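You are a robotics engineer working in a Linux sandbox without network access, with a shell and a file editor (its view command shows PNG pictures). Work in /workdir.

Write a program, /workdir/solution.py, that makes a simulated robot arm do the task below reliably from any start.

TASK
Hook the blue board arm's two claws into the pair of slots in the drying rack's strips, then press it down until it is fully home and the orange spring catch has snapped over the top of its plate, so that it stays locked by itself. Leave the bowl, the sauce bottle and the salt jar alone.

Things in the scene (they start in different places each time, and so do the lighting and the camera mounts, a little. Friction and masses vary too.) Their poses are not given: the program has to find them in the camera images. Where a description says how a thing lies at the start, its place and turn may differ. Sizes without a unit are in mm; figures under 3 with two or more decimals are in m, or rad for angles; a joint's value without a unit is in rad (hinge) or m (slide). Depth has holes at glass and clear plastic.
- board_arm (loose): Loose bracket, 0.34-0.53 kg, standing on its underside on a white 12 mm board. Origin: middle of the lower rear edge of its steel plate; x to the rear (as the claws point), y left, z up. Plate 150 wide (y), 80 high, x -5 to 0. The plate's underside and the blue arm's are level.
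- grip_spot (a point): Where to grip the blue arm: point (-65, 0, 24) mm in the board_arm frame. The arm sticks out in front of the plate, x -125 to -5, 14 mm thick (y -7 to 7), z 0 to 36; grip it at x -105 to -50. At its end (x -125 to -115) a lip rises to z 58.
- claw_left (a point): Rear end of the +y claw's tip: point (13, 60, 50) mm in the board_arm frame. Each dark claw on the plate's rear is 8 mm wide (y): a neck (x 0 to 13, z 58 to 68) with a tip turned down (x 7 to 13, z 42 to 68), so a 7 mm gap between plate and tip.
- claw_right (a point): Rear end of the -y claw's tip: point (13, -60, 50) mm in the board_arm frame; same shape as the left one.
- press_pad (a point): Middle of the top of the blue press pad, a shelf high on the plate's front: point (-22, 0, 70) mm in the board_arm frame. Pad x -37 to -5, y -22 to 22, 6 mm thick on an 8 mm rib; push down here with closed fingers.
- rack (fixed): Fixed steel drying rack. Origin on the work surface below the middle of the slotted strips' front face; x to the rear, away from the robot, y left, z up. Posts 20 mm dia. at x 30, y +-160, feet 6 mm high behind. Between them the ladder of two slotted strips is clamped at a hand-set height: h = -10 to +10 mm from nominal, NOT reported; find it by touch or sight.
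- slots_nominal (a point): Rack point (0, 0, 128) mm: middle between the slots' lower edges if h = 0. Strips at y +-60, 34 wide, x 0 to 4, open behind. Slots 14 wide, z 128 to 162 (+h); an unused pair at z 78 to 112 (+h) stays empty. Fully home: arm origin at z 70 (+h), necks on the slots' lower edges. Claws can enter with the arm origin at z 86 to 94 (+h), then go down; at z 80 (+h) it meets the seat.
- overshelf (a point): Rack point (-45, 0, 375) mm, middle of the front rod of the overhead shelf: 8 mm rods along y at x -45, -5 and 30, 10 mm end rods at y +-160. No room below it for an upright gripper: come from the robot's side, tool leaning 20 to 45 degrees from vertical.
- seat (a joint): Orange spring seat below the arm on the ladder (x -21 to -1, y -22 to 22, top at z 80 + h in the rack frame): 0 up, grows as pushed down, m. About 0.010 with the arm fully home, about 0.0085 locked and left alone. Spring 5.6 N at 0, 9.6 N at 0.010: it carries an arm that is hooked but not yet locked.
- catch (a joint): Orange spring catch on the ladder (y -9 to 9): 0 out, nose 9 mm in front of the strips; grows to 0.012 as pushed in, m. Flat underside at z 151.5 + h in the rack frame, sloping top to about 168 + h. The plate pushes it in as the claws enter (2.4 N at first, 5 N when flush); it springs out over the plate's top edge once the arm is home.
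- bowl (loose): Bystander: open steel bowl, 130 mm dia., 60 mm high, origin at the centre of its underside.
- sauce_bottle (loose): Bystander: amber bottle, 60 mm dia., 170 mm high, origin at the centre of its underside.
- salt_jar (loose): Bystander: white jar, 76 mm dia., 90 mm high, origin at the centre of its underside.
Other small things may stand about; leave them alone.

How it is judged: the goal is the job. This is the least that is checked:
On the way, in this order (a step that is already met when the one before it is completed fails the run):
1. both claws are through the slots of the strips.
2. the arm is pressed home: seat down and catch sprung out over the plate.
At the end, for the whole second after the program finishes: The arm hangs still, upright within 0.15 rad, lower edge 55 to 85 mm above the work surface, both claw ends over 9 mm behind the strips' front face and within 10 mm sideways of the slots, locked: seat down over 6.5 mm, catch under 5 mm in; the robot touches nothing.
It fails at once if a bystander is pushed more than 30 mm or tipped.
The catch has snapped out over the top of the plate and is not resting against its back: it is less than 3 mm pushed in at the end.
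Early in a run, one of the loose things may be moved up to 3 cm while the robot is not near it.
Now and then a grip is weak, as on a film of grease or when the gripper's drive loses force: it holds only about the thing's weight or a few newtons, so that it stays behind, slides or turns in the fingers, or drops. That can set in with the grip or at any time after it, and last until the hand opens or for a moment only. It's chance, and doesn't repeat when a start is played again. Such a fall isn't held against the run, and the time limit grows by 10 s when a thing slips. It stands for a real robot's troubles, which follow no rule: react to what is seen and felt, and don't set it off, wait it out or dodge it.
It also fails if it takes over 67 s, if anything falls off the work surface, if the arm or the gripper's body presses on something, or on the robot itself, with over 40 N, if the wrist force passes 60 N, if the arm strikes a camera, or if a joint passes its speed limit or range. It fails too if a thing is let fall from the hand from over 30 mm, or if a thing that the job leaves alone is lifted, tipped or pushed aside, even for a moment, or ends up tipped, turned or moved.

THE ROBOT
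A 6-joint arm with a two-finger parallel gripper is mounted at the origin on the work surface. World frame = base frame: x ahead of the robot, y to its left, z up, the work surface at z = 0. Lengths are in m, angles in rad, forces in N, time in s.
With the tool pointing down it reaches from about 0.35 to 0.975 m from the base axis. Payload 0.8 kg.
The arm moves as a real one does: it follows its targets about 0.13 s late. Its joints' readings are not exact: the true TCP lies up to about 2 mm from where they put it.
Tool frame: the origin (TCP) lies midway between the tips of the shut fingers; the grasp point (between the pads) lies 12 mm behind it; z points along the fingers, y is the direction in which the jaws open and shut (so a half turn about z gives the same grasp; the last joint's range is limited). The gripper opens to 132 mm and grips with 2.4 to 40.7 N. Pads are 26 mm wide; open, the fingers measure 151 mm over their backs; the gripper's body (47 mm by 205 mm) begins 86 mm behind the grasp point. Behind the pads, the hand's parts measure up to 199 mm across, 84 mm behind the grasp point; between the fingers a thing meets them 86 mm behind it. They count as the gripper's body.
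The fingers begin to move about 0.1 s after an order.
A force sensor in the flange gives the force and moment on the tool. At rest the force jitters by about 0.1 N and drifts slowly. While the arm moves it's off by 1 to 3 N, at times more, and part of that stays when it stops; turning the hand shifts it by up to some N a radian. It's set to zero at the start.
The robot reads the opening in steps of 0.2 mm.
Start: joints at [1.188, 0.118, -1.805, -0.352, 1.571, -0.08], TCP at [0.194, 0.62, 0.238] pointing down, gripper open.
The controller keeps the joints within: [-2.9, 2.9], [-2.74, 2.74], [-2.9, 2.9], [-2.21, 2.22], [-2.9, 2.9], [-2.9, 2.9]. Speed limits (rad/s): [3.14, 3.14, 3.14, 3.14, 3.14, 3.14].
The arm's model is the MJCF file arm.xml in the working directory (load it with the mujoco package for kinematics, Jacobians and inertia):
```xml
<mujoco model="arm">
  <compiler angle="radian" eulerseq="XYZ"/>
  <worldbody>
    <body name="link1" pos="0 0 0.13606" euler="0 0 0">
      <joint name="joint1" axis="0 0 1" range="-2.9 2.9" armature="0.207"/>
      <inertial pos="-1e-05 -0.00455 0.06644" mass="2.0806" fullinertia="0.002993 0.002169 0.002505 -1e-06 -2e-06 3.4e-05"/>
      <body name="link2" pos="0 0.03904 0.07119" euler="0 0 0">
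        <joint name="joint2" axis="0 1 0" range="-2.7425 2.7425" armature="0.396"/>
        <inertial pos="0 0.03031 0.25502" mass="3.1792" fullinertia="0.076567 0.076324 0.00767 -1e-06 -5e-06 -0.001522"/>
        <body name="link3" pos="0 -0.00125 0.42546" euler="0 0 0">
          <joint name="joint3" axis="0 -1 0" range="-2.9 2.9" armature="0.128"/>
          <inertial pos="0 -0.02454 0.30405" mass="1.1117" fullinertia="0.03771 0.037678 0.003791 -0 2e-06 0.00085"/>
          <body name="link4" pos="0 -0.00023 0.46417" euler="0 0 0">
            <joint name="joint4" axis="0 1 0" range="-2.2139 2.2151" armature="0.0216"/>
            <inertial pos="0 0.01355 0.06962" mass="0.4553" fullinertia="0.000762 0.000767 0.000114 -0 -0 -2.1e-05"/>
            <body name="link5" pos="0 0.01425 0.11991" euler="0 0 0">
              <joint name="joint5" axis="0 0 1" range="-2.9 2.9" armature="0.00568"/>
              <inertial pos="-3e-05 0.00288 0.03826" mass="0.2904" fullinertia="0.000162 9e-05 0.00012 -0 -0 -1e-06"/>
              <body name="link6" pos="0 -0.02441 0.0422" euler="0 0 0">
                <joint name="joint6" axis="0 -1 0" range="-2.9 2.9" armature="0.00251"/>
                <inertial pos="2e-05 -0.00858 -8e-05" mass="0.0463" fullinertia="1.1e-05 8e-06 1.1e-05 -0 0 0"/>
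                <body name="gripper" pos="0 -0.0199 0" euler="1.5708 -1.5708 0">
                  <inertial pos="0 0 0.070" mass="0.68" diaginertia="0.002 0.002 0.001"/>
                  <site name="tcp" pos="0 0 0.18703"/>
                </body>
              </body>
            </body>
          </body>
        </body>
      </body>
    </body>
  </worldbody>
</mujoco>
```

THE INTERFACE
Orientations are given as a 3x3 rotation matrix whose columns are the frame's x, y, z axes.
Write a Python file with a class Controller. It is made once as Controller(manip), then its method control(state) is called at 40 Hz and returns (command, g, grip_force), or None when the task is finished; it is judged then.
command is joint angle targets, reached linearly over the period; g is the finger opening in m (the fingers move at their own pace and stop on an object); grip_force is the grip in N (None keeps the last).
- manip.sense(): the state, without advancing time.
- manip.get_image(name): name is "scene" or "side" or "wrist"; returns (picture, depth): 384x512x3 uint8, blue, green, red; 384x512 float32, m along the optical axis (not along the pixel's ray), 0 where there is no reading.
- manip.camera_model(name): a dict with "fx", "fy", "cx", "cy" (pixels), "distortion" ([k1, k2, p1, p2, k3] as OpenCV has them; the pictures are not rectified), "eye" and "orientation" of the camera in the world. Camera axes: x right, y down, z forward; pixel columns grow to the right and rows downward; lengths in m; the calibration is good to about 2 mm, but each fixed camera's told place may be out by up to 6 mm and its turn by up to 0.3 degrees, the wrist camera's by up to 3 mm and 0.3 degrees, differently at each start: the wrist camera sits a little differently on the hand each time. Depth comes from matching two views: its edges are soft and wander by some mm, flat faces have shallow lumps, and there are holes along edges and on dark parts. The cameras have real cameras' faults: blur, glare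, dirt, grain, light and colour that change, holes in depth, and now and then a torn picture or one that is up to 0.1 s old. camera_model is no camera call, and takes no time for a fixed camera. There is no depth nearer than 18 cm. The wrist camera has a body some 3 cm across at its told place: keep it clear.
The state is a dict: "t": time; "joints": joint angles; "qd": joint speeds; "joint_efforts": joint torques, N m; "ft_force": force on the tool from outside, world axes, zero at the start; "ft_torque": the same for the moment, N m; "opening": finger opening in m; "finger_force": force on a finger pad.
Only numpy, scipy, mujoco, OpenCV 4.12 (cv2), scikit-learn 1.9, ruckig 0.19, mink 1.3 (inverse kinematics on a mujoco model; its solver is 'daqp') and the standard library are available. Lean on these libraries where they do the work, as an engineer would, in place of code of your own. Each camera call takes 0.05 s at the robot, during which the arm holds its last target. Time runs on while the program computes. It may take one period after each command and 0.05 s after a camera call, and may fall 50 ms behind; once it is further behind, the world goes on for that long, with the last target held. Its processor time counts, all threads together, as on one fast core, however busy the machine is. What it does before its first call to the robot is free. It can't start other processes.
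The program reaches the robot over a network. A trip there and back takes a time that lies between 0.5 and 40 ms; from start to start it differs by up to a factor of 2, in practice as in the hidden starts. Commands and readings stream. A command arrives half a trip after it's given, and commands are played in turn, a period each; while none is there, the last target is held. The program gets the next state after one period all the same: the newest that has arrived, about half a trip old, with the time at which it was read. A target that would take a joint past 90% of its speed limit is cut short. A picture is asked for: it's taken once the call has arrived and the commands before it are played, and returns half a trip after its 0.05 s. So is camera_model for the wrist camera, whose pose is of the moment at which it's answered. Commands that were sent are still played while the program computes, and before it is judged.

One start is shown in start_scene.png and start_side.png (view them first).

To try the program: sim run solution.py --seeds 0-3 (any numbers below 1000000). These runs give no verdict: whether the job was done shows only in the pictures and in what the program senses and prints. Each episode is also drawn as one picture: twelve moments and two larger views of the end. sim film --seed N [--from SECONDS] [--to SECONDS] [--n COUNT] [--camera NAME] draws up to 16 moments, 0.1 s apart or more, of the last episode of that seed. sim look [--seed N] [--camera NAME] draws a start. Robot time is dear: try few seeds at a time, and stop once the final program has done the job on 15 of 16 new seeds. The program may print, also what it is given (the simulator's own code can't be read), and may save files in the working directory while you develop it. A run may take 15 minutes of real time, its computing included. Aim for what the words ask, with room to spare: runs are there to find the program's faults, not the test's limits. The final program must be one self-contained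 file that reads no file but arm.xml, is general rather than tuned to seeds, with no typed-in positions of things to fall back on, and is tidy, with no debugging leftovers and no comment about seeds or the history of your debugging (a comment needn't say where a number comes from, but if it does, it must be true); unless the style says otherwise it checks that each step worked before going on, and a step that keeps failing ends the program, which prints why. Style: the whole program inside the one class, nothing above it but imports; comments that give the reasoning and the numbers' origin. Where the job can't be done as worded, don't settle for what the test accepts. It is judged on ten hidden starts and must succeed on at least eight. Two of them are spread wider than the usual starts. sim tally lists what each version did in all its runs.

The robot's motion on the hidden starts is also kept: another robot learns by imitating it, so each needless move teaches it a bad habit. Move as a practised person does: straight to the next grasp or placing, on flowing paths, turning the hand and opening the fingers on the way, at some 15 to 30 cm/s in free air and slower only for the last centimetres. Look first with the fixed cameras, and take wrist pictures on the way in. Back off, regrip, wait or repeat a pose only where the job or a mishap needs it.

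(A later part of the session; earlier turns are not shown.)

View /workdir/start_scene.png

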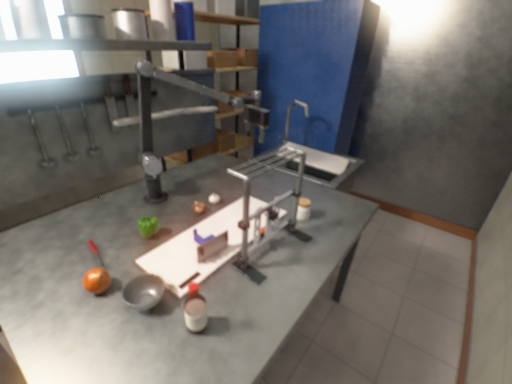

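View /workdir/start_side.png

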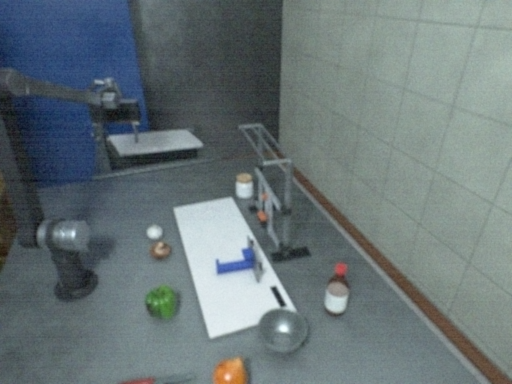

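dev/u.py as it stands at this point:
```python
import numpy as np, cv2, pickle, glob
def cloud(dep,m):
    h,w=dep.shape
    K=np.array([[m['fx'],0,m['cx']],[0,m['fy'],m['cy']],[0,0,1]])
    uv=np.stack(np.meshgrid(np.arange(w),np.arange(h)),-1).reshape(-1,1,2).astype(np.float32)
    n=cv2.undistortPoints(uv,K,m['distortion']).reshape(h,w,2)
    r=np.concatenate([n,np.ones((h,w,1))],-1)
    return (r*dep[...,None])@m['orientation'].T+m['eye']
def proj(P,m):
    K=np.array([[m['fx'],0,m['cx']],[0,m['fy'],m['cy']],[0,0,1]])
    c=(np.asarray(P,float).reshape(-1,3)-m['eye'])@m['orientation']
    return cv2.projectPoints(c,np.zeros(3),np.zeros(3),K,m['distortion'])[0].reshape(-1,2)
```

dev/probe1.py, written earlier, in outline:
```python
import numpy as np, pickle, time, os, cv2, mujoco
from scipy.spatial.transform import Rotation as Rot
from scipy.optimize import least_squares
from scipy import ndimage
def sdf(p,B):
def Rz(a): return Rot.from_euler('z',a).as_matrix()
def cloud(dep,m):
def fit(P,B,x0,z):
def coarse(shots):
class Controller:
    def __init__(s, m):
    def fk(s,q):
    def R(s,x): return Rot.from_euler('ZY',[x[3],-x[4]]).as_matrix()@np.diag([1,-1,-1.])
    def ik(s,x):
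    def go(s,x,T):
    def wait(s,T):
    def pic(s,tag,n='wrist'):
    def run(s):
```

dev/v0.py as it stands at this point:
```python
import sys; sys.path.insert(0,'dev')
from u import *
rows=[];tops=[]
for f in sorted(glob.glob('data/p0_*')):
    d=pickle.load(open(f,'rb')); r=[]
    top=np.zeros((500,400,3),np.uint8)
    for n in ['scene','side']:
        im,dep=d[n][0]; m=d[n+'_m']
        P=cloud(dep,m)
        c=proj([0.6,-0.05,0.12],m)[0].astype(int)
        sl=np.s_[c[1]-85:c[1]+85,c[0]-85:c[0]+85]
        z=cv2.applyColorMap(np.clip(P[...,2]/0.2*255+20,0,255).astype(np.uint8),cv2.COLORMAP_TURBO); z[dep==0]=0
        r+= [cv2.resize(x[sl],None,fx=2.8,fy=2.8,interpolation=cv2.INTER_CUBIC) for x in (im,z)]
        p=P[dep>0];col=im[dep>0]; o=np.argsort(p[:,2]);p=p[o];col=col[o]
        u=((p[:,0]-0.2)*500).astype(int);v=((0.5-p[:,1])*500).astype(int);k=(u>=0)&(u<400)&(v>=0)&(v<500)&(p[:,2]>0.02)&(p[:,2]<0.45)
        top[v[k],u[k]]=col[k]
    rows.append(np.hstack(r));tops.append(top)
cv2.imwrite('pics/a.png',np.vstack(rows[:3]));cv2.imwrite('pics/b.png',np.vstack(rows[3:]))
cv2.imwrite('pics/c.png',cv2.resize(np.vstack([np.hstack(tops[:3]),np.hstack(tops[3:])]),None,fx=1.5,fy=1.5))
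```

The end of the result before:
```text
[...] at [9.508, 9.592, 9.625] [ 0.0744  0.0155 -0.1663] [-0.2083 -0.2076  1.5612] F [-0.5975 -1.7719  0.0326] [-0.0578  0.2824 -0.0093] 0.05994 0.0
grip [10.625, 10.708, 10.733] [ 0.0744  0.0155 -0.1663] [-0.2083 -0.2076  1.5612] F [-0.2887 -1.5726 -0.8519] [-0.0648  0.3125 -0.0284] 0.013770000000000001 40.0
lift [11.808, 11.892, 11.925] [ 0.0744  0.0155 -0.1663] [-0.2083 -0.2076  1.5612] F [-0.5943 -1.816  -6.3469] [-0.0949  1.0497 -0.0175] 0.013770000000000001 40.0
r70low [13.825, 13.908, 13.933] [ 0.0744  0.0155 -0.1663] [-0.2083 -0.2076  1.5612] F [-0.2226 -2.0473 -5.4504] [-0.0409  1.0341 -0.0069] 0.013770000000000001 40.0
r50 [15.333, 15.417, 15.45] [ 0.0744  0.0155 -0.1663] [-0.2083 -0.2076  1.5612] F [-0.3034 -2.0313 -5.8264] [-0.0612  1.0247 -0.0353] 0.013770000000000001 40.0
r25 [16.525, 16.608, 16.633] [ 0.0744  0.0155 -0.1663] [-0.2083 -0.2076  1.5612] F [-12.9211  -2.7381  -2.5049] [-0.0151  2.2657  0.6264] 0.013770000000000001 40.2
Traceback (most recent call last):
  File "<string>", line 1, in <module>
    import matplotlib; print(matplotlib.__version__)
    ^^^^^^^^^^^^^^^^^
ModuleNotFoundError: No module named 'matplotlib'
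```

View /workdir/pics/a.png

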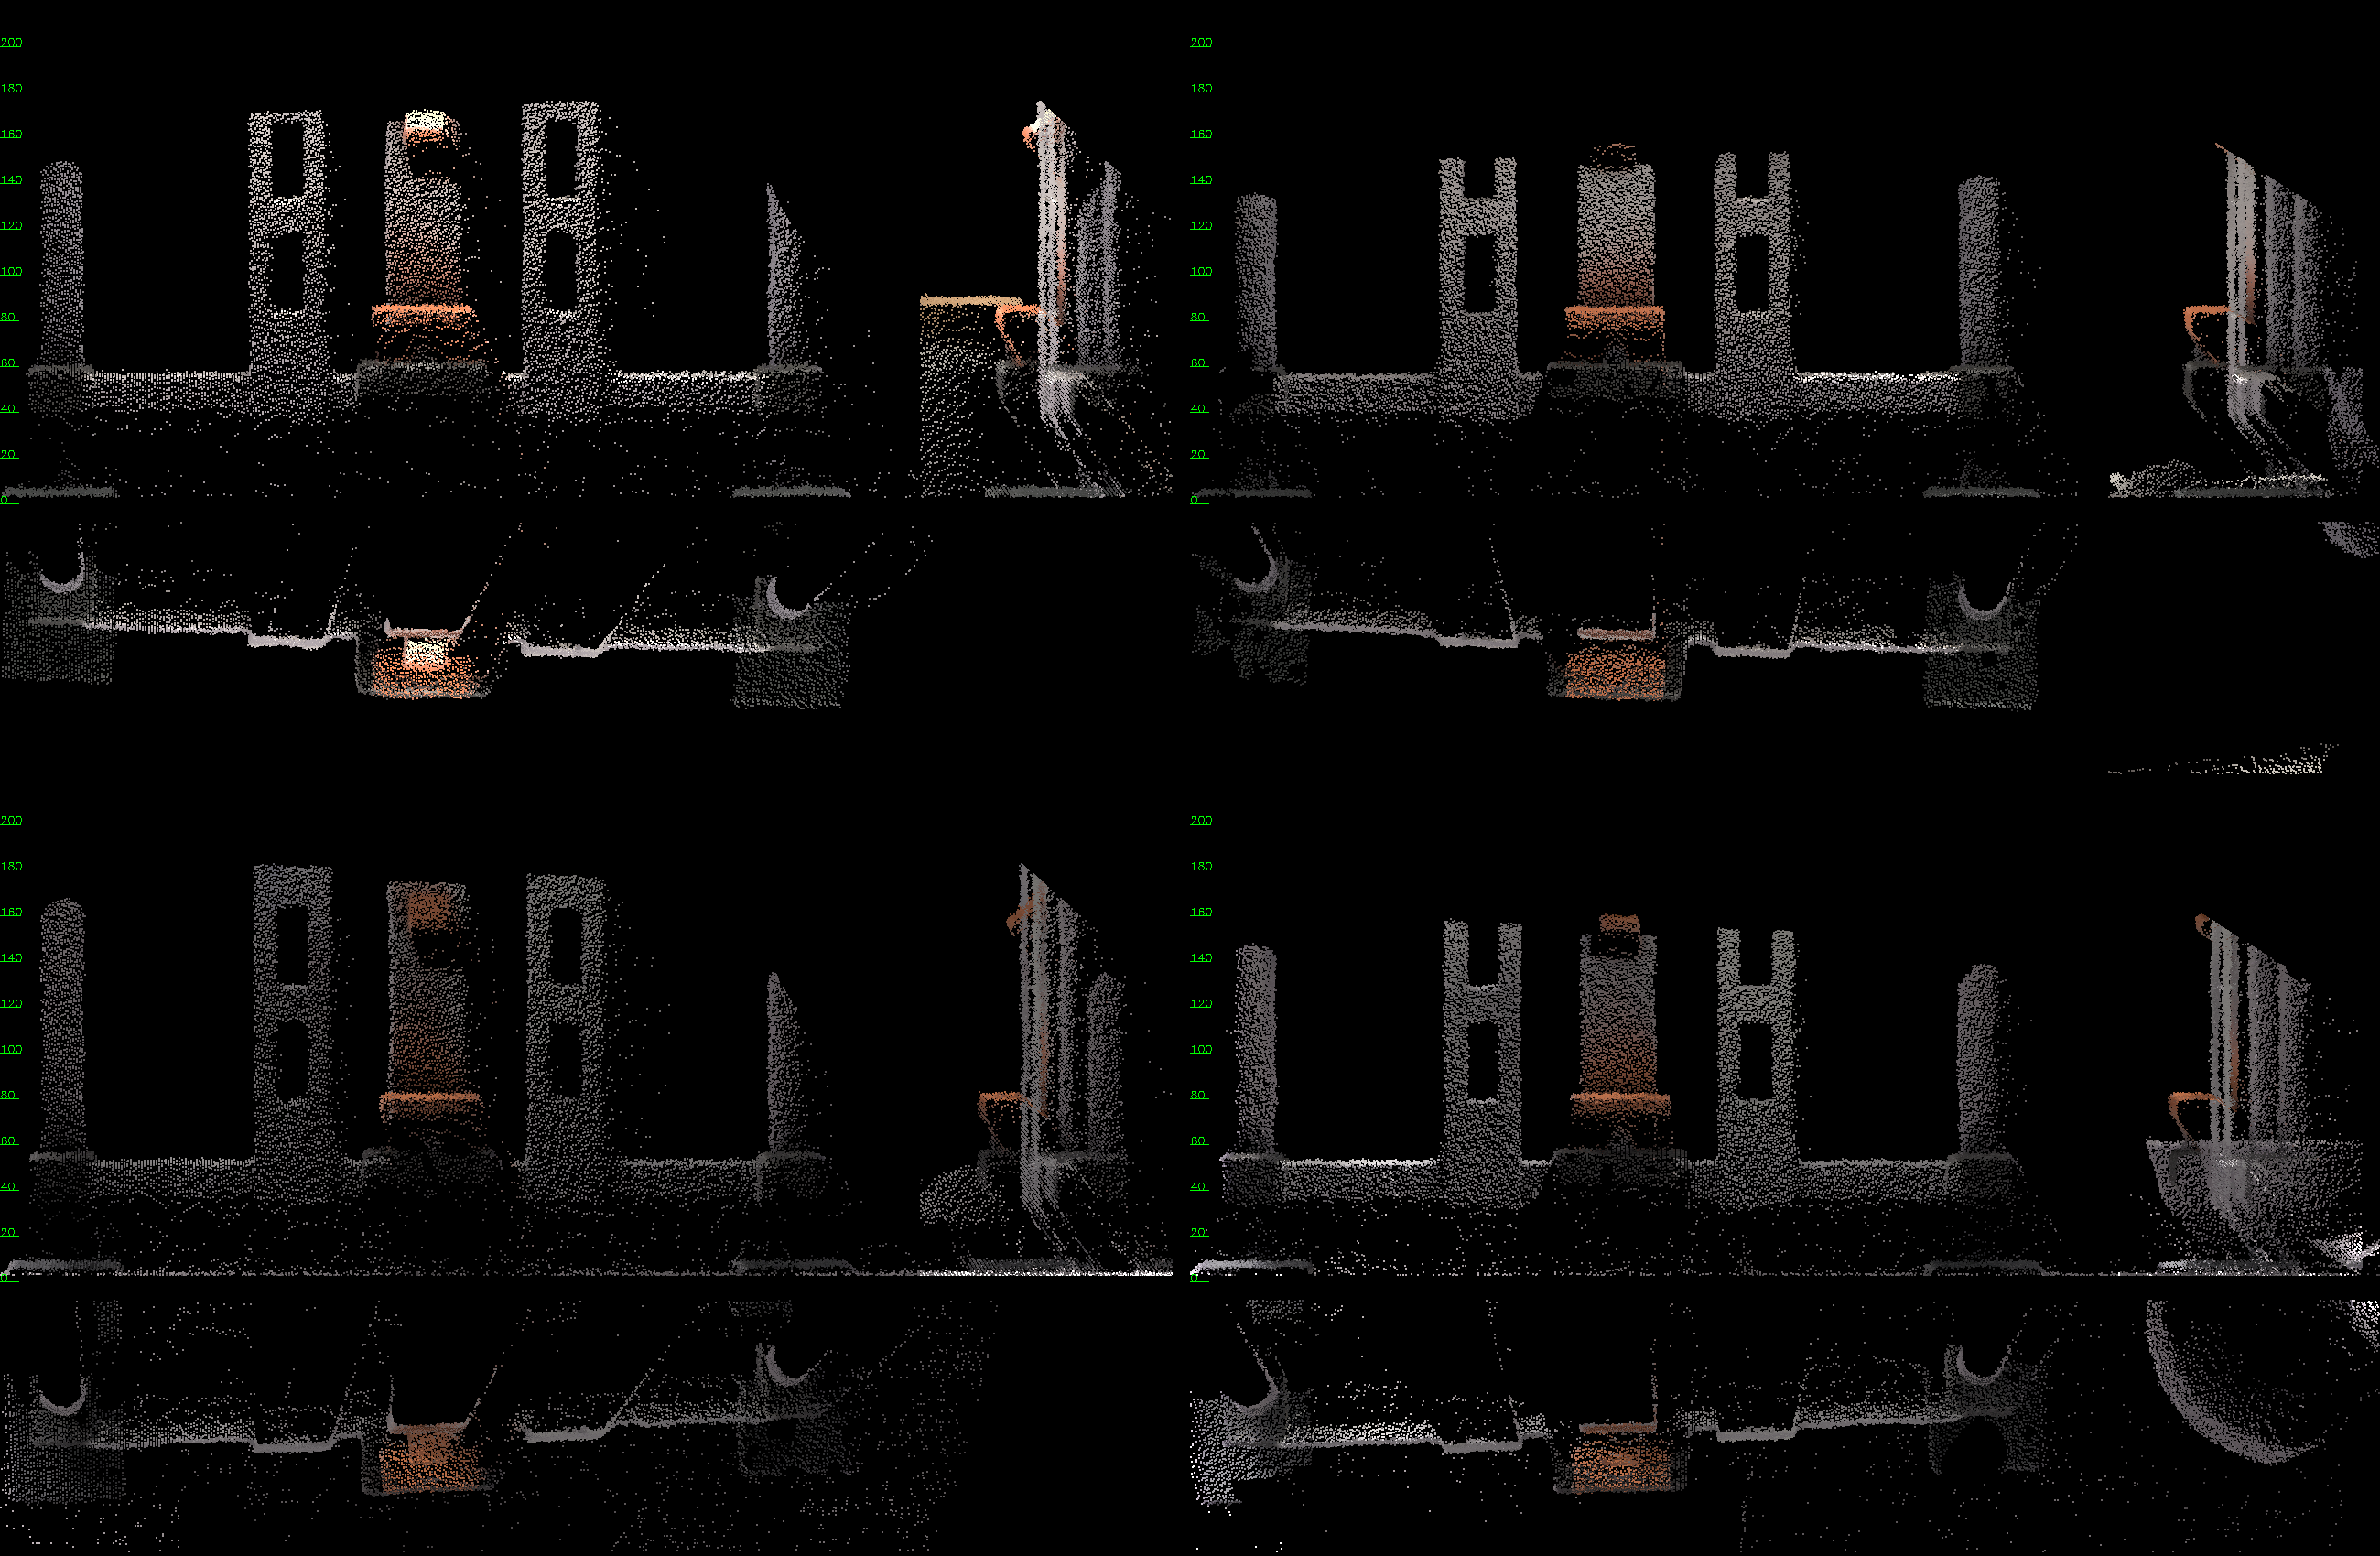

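```bash
cd /workdir; cat > dev/v4.py <<'E'
import sys; sys.path.insert(0,'dev')
from u import *
from probe1 import *
C=Controller(None)
def plot(series,t,H=200,W=1900):
    img=np.full((H,W,3),255,np.uint8);lo=min(np.min(s) for s in series);hi=max(np.max(s) for s in series)
    X=(t-t[0])/(t[-1]-t[0])*(W-1)
    y0=int(H-1-(0-lo)/(hi-lo)*(H-1));cv2.line(img,(0,y0),(W,y0),(200,200,200))
    for s,c in zip(series,[(0,0,255),(0,150,0),(255,0,0),(0,0,0)]):
        cv2.polylines(img,[np.c_[X,H-1-(s-lo)/(hi-lo)*(H-1)].astype(np.int32)],False,c)
    cv2.putText(img,'%.4f..%.4f'%(lo,hi),(5,15),0,.5,(0,0,0));cv2.line(img,(0,H-1),(W,H-1),(0,0,0));return img
if __name__=='__main__':
  for f in sorted(glob.glob('data/p1_*')):
    d=pickle.load(open(f,'rb'));L=d['log'][:-25]
    t=np.array([l['t'] for l in L]);q=np.array([l['joints'] for l in L]);c=np.array([l['cmd'] for l in L]);qd=np.array([l['qd'] for l in L]);tau=np.array([l['joint_efforts'] for l in L])
    ims=[]
    for j in range(6):
        best=None
        for lag in np.arange(0.02,0.25,0.005):
            r=np.interp(t-lag,t,c[:,j]);e=q[:,j]-r;k=t>1.2
            if best is None or e[k].std()<best[0]: best=(e[k].std(),lag,e)
        print(j,best[:2]);
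        v=np.gradient(np.interp(t-best[1],t,c[:,j]),t)
        ims.append(plot([np.clip(best[2],-.02,.02),v/np.abs(v).max()*.01],t))
    cv2.imwrite('pics/a.png',np.vstack(ims))
E
python dev/v4.py
```

View /workdir/pics/a.png

```text
0 (np.float64(0.00396057602112219), np.float64(0.18500000000000003))
1 (np.float64(0.0033458637954815185), np.float64(0.18500000000000003))
2 (np.float64(0.0022787129686390965), np.float64(0.18500000000000003))
3 (np.float64(0.004355963785552013), np.float64(0.18500000000000003))
4 (np.float64(0.005271821697027248), np.float64(0.21000000000000002))
5 (np.float64(0.003155004943083758), np.float64(0.18500000000000003))
0 (np.float64(0.003033417594129976), np.float64(0.19000000000000003))
1 (np.float64(0.0034693798429680255), np.float64(0.18500000000000003))
2 (np.float64(0.002004108790061659), np.float64(0.19000000000000003))
3 (np.float64(0.0032412686209127), np.float64(0.18500000000000003))
4 (np.float64(0.0038161933297527887), np.float64(0.21000000000000002))
5 (np.float64(0.0018760240554614492), np.float64(0.17500000000000002))
```

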